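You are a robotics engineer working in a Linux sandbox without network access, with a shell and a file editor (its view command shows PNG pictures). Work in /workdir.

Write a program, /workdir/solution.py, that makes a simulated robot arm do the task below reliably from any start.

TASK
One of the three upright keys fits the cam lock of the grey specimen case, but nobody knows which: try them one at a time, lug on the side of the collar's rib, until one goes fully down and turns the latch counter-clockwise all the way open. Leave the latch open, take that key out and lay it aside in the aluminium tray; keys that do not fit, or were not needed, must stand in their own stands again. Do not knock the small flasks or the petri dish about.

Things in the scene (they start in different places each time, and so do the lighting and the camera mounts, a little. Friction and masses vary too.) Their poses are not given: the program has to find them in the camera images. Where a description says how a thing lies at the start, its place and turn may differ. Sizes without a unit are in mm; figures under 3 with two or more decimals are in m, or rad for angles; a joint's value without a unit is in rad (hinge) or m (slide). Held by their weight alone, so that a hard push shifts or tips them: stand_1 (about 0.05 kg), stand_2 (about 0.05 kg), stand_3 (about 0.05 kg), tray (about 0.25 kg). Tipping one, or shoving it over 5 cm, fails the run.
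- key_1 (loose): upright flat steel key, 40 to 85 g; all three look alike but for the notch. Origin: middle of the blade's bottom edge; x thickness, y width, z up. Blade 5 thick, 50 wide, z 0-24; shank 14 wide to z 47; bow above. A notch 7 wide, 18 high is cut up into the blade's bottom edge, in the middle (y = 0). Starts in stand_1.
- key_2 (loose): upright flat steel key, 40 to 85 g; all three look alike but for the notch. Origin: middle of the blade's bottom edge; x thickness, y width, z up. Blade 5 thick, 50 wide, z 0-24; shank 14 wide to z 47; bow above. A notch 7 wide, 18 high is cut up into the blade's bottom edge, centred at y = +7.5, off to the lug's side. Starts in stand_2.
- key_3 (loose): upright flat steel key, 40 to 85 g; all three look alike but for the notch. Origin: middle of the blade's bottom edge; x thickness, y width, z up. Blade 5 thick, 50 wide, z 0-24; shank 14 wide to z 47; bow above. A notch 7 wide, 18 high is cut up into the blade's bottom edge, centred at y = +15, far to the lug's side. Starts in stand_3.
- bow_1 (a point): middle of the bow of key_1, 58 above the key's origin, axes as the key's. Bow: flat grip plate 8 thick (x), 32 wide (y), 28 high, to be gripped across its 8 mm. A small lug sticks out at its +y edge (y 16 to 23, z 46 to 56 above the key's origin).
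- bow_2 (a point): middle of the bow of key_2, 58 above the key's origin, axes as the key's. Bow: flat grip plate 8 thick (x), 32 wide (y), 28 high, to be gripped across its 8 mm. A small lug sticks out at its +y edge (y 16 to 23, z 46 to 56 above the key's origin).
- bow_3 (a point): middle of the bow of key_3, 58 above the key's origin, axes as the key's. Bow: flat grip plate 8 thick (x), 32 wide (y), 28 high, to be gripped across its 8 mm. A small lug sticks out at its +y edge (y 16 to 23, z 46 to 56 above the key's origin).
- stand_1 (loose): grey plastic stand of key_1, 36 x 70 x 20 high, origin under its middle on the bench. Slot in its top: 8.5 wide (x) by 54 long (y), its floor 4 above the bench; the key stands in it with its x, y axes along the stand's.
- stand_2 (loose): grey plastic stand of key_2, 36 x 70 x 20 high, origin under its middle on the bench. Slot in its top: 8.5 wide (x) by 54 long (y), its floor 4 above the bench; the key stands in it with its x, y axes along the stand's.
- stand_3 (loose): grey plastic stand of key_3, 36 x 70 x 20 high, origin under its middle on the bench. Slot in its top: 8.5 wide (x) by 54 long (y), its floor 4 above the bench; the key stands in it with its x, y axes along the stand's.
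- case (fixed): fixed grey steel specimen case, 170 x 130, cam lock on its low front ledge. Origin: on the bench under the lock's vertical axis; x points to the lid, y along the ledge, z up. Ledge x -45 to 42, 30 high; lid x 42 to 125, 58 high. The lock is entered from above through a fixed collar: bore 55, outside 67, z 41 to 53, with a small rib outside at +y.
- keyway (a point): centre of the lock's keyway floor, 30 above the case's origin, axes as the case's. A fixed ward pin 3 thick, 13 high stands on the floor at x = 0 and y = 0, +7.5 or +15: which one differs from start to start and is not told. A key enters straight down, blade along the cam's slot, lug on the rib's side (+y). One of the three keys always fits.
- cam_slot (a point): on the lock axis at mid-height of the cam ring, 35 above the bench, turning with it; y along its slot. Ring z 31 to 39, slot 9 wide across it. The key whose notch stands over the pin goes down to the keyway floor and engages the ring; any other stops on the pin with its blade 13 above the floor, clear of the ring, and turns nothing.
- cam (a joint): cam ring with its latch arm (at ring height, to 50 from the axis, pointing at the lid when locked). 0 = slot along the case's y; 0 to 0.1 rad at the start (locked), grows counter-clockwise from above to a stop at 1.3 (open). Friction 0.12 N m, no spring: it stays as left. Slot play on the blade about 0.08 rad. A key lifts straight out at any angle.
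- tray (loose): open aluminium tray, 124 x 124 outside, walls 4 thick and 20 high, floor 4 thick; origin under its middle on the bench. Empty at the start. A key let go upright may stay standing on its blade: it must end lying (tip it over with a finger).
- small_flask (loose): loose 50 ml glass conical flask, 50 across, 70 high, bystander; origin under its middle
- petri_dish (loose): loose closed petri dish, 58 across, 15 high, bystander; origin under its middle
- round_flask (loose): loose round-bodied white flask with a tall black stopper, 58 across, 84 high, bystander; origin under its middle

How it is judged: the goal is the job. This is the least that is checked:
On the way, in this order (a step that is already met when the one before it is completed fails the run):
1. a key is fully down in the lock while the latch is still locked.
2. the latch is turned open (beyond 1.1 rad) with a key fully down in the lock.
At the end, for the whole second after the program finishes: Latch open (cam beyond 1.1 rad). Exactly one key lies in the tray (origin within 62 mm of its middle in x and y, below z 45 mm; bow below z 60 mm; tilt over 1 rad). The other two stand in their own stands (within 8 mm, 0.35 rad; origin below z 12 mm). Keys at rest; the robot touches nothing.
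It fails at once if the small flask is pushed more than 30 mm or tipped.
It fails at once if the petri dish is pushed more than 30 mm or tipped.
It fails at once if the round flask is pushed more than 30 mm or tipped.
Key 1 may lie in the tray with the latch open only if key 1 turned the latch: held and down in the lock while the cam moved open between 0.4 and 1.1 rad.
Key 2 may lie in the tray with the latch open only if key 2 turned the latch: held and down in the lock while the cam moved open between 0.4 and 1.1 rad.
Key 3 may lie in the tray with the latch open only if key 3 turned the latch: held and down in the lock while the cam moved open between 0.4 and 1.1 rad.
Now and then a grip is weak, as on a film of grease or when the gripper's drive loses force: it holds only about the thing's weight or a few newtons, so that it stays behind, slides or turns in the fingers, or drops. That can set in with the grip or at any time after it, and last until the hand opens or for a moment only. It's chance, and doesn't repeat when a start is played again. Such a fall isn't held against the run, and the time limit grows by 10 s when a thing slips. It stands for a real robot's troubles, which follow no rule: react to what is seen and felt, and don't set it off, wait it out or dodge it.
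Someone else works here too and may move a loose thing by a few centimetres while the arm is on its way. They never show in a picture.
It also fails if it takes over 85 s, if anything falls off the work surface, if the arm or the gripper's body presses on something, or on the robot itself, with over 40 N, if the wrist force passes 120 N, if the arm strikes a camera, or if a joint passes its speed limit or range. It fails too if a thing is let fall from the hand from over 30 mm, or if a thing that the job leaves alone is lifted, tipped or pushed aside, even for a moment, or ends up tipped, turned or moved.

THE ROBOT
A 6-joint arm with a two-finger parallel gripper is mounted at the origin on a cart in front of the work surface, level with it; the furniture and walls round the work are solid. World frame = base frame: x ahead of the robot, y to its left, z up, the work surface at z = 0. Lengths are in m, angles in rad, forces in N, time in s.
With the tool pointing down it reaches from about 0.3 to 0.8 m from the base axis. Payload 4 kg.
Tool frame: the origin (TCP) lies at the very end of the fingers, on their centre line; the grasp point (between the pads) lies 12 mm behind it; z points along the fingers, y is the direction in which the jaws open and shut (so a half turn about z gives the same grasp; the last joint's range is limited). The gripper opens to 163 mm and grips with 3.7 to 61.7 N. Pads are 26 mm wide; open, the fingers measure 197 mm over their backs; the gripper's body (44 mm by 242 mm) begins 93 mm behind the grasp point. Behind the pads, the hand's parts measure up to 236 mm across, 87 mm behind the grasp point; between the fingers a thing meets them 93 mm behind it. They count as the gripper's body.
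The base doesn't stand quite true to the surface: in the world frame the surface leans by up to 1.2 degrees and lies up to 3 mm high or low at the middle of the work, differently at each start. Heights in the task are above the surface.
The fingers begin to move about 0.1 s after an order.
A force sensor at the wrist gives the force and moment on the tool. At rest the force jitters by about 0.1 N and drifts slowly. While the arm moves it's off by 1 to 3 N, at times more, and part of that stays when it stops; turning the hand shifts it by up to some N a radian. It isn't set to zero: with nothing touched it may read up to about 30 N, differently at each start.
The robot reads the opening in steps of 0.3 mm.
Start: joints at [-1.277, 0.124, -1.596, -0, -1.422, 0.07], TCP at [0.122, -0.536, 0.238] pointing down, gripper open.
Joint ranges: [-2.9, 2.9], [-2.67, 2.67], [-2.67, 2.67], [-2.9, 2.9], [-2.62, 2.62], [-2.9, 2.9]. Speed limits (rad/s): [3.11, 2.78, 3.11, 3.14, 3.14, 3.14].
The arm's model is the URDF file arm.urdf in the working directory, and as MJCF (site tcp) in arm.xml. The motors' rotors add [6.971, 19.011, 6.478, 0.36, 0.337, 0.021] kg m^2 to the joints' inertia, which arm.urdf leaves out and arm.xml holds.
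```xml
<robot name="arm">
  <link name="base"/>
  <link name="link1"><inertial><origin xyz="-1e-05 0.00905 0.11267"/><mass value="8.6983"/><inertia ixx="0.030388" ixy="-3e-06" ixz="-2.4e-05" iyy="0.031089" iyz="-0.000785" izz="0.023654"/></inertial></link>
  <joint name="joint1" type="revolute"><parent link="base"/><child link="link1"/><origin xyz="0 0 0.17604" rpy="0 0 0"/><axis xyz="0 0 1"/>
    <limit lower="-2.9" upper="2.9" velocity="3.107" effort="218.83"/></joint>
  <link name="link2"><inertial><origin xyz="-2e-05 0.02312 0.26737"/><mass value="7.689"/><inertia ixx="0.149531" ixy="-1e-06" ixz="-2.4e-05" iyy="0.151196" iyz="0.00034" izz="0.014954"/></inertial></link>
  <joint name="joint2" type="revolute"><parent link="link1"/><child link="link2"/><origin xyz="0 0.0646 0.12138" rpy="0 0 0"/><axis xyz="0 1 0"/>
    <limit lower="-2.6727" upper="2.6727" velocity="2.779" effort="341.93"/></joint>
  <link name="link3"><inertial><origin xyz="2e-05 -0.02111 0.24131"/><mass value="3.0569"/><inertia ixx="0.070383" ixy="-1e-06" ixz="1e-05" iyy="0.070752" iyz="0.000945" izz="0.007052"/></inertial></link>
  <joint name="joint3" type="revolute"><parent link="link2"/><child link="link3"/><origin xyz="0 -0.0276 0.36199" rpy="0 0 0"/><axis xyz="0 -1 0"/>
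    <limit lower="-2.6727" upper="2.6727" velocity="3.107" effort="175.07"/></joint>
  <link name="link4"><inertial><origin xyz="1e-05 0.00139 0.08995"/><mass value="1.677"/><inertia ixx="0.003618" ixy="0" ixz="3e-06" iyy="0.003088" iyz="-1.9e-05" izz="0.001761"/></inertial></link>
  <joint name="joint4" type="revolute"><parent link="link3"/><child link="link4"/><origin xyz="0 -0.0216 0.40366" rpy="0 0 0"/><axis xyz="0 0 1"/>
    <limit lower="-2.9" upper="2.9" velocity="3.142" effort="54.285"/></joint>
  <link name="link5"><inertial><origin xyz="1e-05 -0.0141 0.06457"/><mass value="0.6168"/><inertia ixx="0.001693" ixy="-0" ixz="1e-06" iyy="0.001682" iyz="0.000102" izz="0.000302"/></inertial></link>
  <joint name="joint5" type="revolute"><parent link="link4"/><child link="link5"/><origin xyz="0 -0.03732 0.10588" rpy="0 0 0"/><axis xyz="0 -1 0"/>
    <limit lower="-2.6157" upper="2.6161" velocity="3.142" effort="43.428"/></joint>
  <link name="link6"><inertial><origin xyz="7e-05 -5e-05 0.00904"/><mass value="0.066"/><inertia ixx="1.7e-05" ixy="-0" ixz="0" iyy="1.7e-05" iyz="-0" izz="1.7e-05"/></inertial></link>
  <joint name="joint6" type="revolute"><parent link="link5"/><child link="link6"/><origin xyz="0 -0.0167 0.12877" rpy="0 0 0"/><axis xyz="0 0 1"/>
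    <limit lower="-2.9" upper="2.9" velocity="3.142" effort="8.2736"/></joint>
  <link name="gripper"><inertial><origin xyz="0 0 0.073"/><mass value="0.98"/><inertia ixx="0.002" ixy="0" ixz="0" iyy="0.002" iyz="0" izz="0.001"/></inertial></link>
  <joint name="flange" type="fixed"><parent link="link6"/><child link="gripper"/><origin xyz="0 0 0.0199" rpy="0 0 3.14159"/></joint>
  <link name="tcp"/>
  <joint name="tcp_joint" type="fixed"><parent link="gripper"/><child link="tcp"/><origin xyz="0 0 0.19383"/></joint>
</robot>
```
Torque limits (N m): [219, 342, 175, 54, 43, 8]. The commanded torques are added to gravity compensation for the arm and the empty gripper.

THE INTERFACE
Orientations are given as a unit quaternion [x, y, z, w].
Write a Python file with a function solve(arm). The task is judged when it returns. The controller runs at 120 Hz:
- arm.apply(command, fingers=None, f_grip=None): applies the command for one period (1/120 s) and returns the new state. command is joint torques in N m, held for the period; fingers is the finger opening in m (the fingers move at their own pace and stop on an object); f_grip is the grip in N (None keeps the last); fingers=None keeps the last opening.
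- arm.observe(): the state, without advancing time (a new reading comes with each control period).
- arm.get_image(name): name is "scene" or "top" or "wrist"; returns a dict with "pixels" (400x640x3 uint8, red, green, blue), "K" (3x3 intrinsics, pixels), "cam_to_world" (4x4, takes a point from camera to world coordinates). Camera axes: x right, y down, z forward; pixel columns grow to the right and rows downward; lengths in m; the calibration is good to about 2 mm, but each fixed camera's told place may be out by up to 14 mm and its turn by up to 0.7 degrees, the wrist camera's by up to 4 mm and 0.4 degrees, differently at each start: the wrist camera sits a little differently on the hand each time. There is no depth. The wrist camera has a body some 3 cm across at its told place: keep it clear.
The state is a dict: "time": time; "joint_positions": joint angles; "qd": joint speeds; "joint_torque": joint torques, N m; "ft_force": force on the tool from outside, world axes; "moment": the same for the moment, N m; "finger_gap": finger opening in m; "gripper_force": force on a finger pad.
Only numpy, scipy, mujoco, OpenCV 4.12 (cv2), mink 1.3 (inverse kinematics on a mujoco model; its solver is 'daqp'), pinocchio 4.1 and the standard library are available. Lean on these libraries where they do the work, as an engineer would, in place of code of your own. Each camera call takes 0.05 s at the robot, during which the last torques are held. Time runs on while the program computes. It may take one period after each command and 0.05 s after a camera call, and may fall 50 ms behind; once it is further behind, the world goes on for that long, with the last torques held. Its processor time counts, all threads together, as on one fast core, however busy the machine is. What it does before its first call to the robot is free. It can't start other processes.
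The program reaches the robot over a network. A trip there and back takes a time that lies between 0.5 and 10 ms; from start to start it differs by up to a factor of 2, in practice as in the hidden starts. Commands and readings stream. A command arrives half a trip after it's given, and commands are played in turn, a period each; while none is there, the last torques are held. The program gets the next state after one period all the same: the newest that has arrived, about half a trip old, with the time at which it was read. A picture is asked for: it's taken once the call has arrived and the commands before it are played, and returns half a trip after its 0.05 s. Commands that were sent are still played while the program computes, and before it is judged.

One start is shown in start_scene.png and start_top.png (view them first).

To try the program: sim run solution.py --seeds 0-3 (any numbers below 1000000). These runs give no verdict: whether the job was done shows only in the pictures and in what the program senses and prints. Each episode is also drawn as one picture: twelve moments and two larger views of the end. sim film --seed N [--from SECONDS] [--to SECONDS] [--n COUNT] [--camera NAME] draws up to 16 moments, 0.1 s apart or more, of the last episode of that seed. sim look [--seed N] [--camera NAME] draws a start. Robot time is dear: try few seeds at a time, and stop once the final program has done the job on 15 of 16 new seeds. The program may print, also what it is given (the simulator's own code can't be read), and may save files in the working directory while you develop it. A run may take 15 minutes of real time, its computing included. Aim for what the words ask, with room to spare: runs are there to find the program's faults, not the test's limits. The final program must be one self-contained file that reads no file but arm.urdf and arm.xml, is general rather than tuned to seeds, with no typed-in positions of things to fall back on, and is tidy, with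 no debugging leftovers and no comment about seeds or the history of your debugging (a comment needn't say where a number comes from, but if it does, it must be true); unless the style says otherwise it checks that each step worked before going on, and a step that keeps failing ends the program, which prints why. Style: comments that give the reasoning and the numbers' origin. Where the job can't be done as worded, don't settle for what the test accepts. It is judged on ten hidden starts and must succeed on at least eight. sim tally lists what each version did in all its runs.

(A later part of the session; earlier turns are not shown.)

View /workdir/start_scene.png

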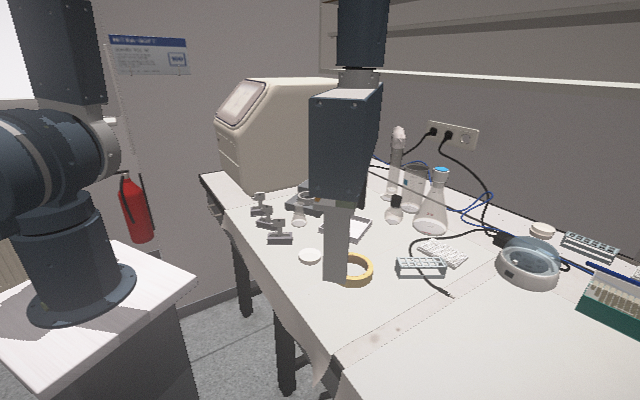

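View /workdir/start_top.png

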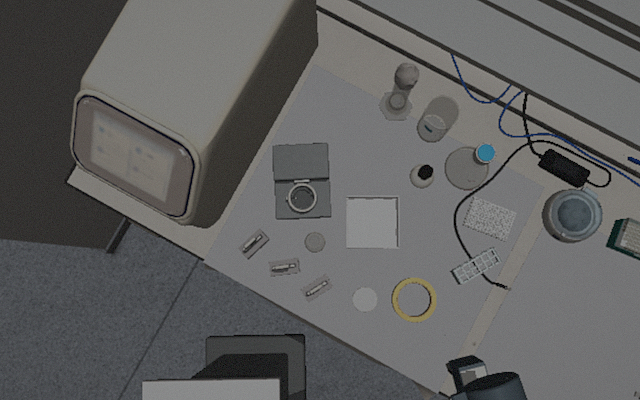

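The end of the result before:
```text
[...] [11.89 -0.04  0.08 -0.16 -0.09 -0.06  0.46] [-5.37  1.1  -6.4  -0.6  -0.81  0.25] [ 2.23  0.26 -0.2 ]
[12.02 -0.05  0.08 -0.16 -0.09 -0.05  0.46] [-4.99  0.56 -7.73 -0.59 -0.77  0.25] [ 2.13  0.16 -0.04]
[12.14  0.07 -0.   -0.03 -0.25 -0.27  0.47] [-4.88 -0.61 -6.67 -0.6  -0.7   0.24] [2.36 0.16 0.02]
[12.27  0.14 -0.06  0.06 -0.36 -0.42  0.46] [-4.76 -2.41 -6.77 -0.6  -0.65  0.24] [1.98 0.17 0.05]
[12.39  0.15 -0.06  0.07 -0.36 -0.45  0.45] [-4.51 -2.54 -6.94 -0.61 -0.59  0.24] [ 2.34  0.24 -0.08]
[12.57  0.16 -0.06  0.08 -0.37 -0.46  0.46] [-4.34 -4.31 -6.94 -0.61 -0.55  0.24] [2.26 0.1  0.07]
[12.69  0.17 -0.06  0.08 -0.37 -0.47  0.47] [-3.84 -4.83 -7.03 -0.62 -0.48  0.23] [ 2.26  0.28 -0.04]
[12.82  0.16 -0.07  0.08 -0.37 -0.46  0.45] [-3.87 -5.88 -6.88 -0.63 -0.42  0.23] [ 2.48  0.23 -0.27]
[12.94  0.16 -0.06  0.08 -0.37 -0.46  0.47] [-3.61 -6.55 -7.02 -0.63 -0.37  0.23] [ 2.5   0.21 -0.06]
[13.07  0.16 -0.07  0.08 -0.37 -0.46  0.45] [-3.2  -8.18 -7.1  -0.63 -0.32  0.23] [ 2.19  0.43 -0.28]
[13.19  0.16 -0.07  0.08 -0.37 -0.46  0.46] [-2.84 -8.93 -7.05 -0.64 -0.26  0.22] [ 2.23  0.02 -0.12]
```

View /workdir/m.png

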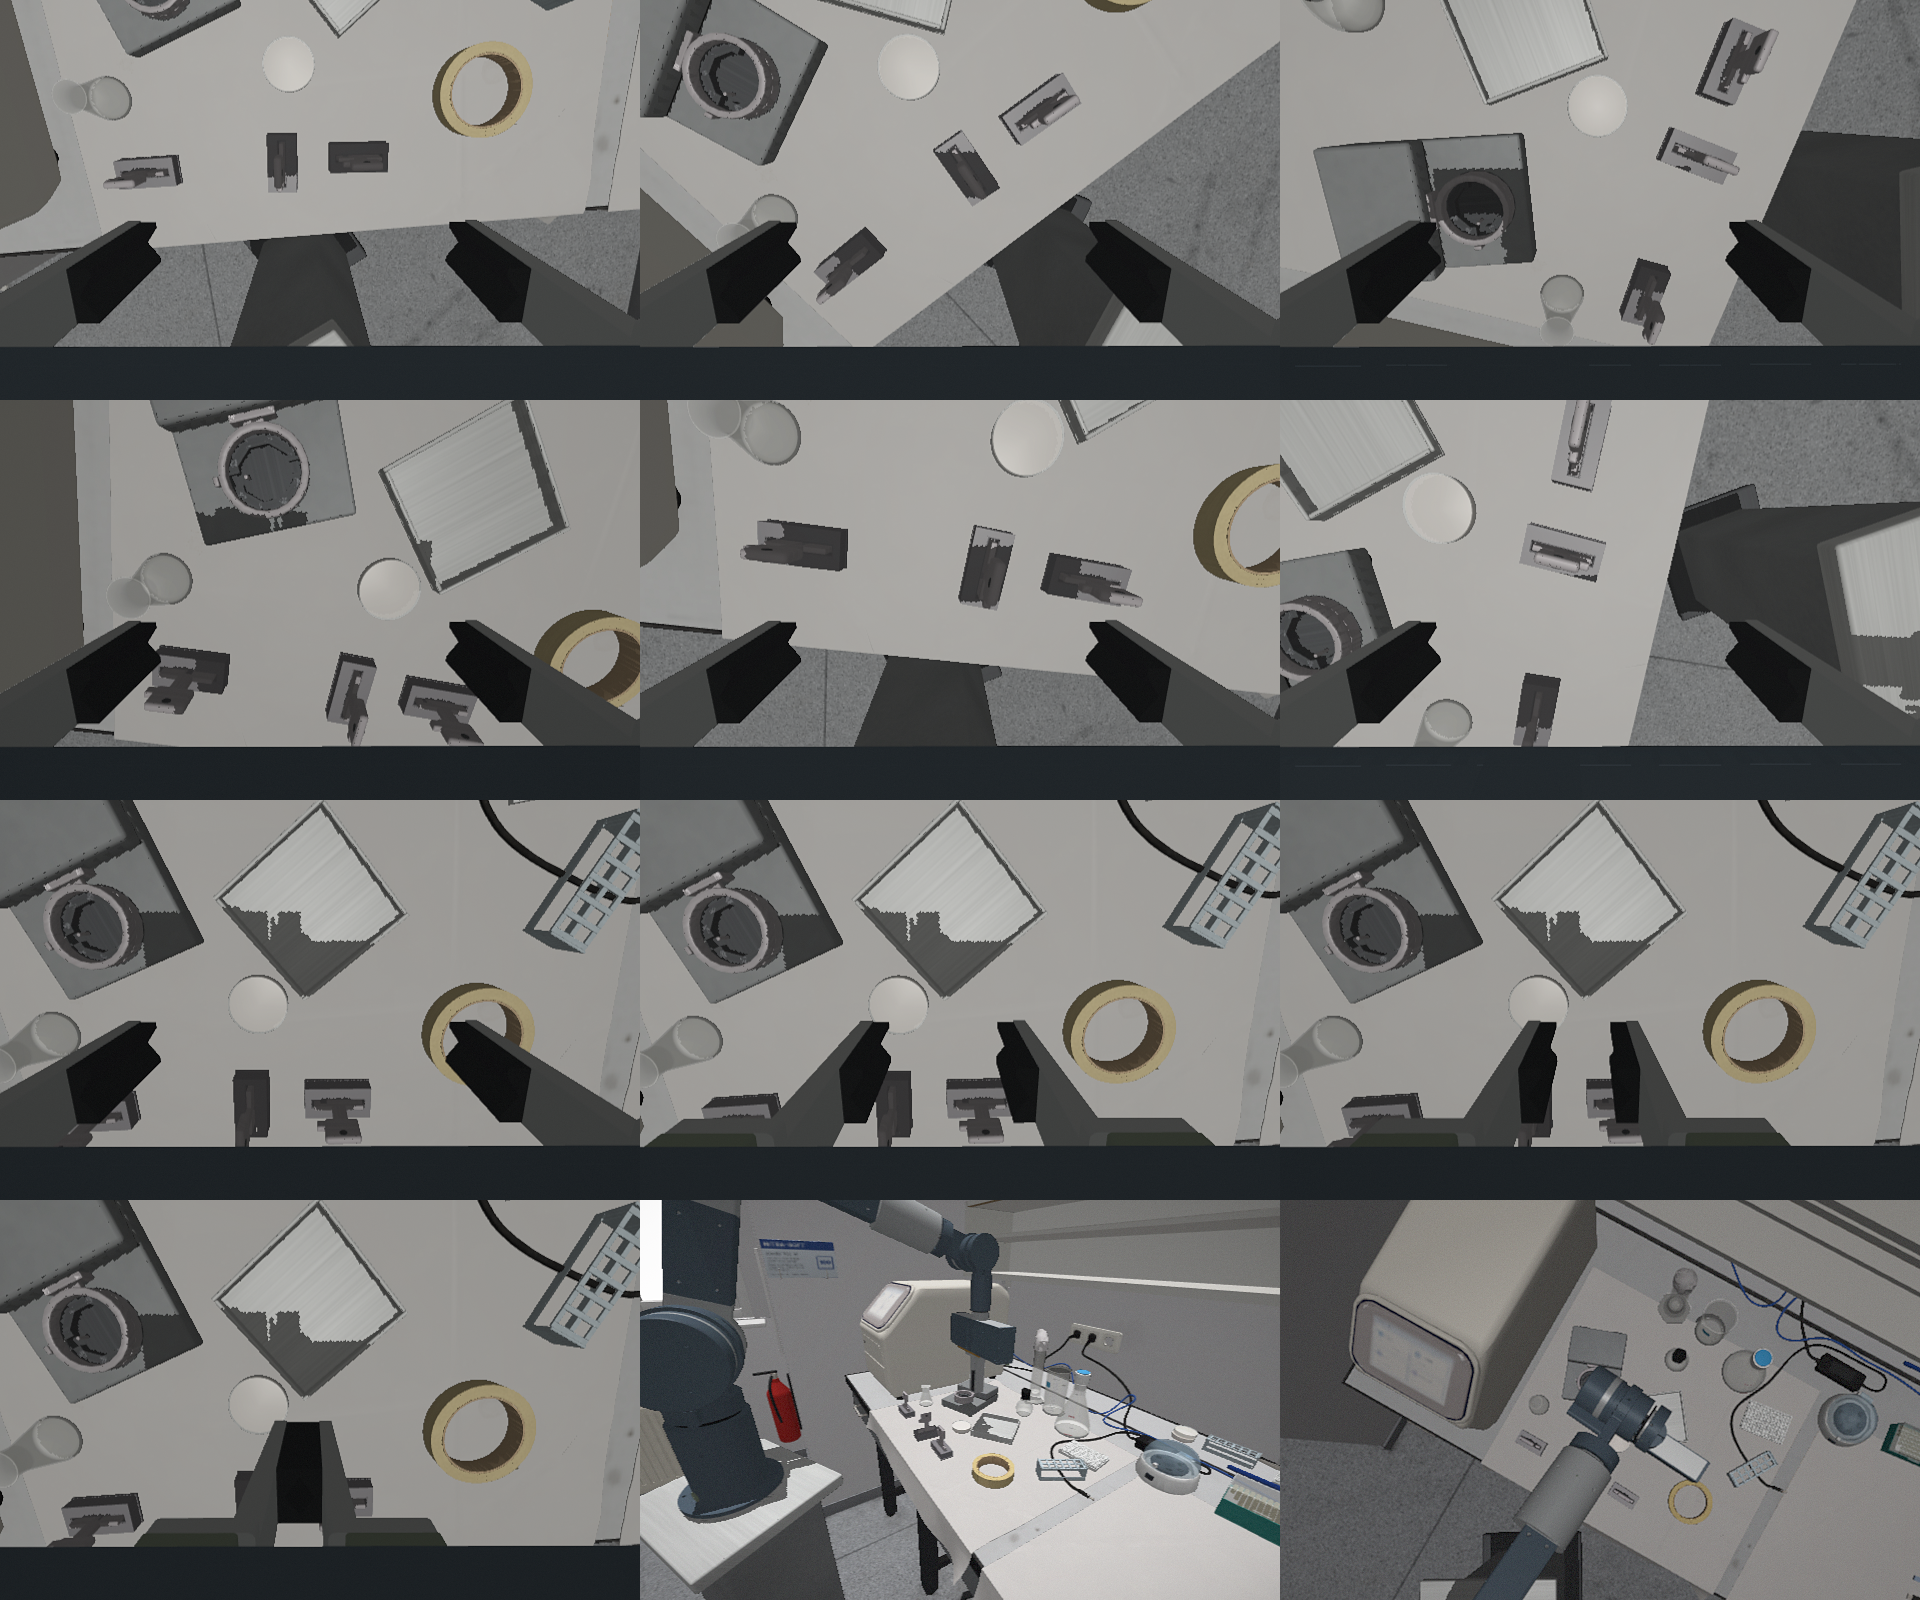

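```bash
cd /workdir; python -c "
import pickle,cv2,numpy as np
ims,L=pickle.load(open('d/p0.pkl','rb'))
im=[i['pixels'][...,::-1] for i in ims]
def c(i,x,y,w=160,h=140): return cv2.resize(cv2.convertScaleAbs(im[i][y:y+h,x:x+w],alpha=1.4),(640,560),interpolation=cv2.INTER_CUBIC)
cv2.imwrite('m.png',np.vstack([np.hstack([c(5,185,0),c(7,230,0),c(7,210,90)]),np.hstack([c(6,390,120),c(4,380,0),c(5,110,210)]),np.hstack([c(3,340,40),c(0,230,130),c(0,220,200)])]))
import mujoco
m=mujoco.MjModel.from_xml_path('arm.xml');d=mujoco.MjData(m);m.opt.gravity[:]=0
q=L[:,13:19];qd=L[:,19:25];tau=L[:,7:13];t=L[:,0]
from scipy.signal import savgol_filter
qdd=savgol_filter(qd,11,2,deriv=1,delta=1/120,axis=0)
r=[]
for i in range(len(q)):
    d.qpos[:]=q[i];d.qvel[:]=qd[i];d.qacc[:]=qdd[i];m.opt.disableflags|=1;mujoco.mj_inverse(m,d);r.append(d.qfrc_inverse.copy())
r=np.array(r)
for j in range(6):
  for lag in (0,1,2):
    k=abs(qd[:,j])>.02
    if k.sum()<5: continue
    A=np.c_[np.sign(qd[:,j]),qd[:,j],r[:,j],np.ones(len(q))][k];b=np.roll(tau[:,j],lag)[k]
    x=np.linalg.lstsq(A,b,rcond=None)[0];print(j,lag,x.round(2),np.std(A@x-b).round(2))
print(ims[2]['K'],np.linalg.inv(ims[2]['T'])@ims[2]['cam_to_world'],np.linalg.inv(ims[5]['T'])@ims[5]['cam_to_world'])
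"
```

View /workdir/m.png

```text
0 0 [ 8.06  8.52  0.99 -0.02] 0.12
0 1 [ 8.    9.05  0.98 -0.05] 0.22
0 2 [ 7.94  9.59  0.97 -0.09] 0.35
1 0 [9.63 9.99 1.   0.07] 0.41
1 1 [ 8.99 13.25  0.99  0.2 ] 0.76
1 2 [ 8.33 16.53  0.99  0.34] 1.24
2 0 [ 6.8   5.16  1.   -0.02] 0.15
2 1 [ 6.53  6.33  0.99 -0.1 ] 0.3
2 2 [ 6.24  7.53  0.98 -0.19] 0.52
4 0 [1.28 0.59 1.01 0.  ] 0.01
4 1 [ 1.28  0.63  1.01 -0.  ] 0.01
4 2 [ 1.28  0.68  1.01 -0.  ] 0.02
5 0 [0.26 0.22 1.14 0.  ] 0.0
5 1 [0.25 0.22 1.05 0.  ] 0.01
5 2 [0.25 0.22 0.96 0.  ] 0.01
[[325.76415719   0.         312.62871298]
 [  0.         325.76415719 193.14755035]
 [  0.           0.           1.        ]] [[-1.50698618e-04 -9.69124461e-01 -2.46572012e-01  7.17663874e-02]
 [ 9.99999629e-01  6.29826131e-05 -8.58720954e-04  4.55888990e-03]
 [ 8.47737231e-04 -2.46572050e-01  9.69124092e-01 -1.72982646e-01]
 [ 0.00000000e+00  0.00000000e+00  0.00000000e+00  1.00000000e+00]] [[-1.66985108e-04 -9.69124223e-01 -2.46572934e-01  7.17652567e-02]
 [ 9.99999626e-01  4.72746016e-05 -8.63030682e-04  4.56511667e-03]
 [ 8.48040577e-04 -2.46572986e-01  9.69123853e-01 -1.72982681e-01]
 [ 0.00000000e+00  0.00000000e+00  0.00000000e+00  1.00000000e+00]]
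```

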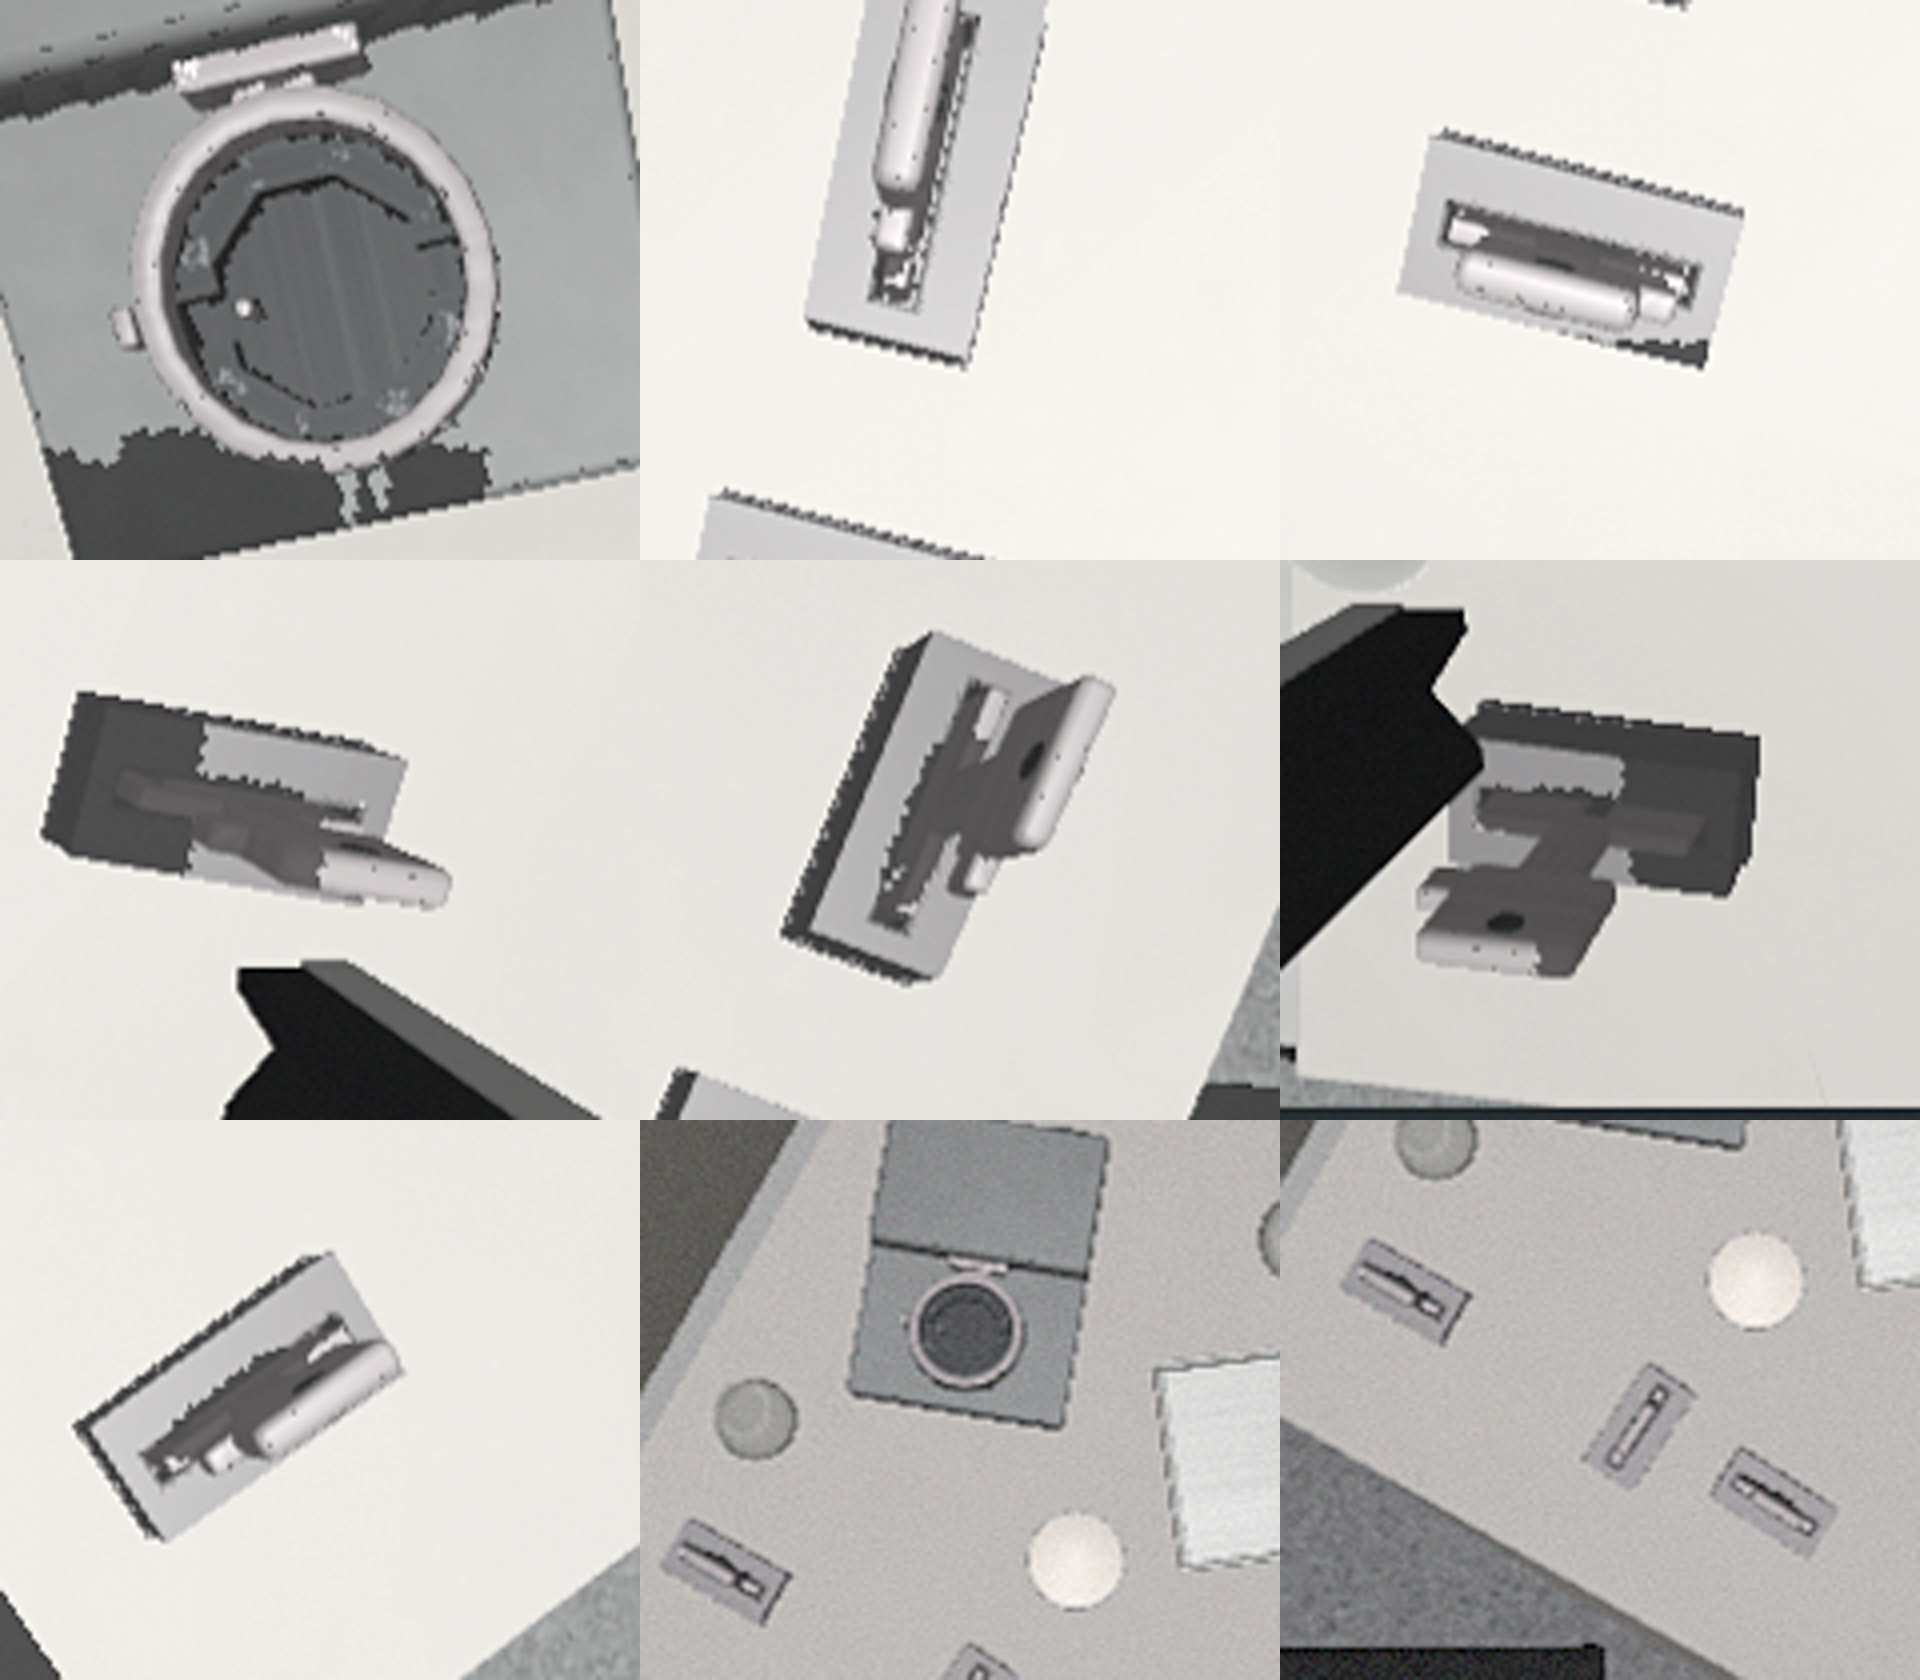

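```bash
cd /workdir; mkdir -p tops; for s in $(seq 10 39); do f=$(sim look --seed $s --camera top | awk '{print $2}'); cp $f tops/$s.png; done; python -c "
import cv2,numpy as np,pickle
im=[cv2.convertScaleAbs(cv2.imread(f'tops/{i}.png')[90:350,140:460],alpha=1.5) for i in range(10,40)]
cv2.imwrite('m.png',np.vstack([np.hstack(im[i:i+6]) for i in range(0,30,6)]))
ims,L=pickle.load(open('d/p0.pkl','rb'))
cv2.imwrite('m2.png',np.vstack([cv2.resize(cv2.convertScaleAbs(ims[0]['pixels'][:280,:400,::-1],alpha=1.5),None,fx=3,fy=3),cv2.resize(ims[-2]['pixels'][50:300,150:550,::-1],None,fx=3,fy=3)]))
"
```

View /workdir/m.png

View /workdir/m2.png

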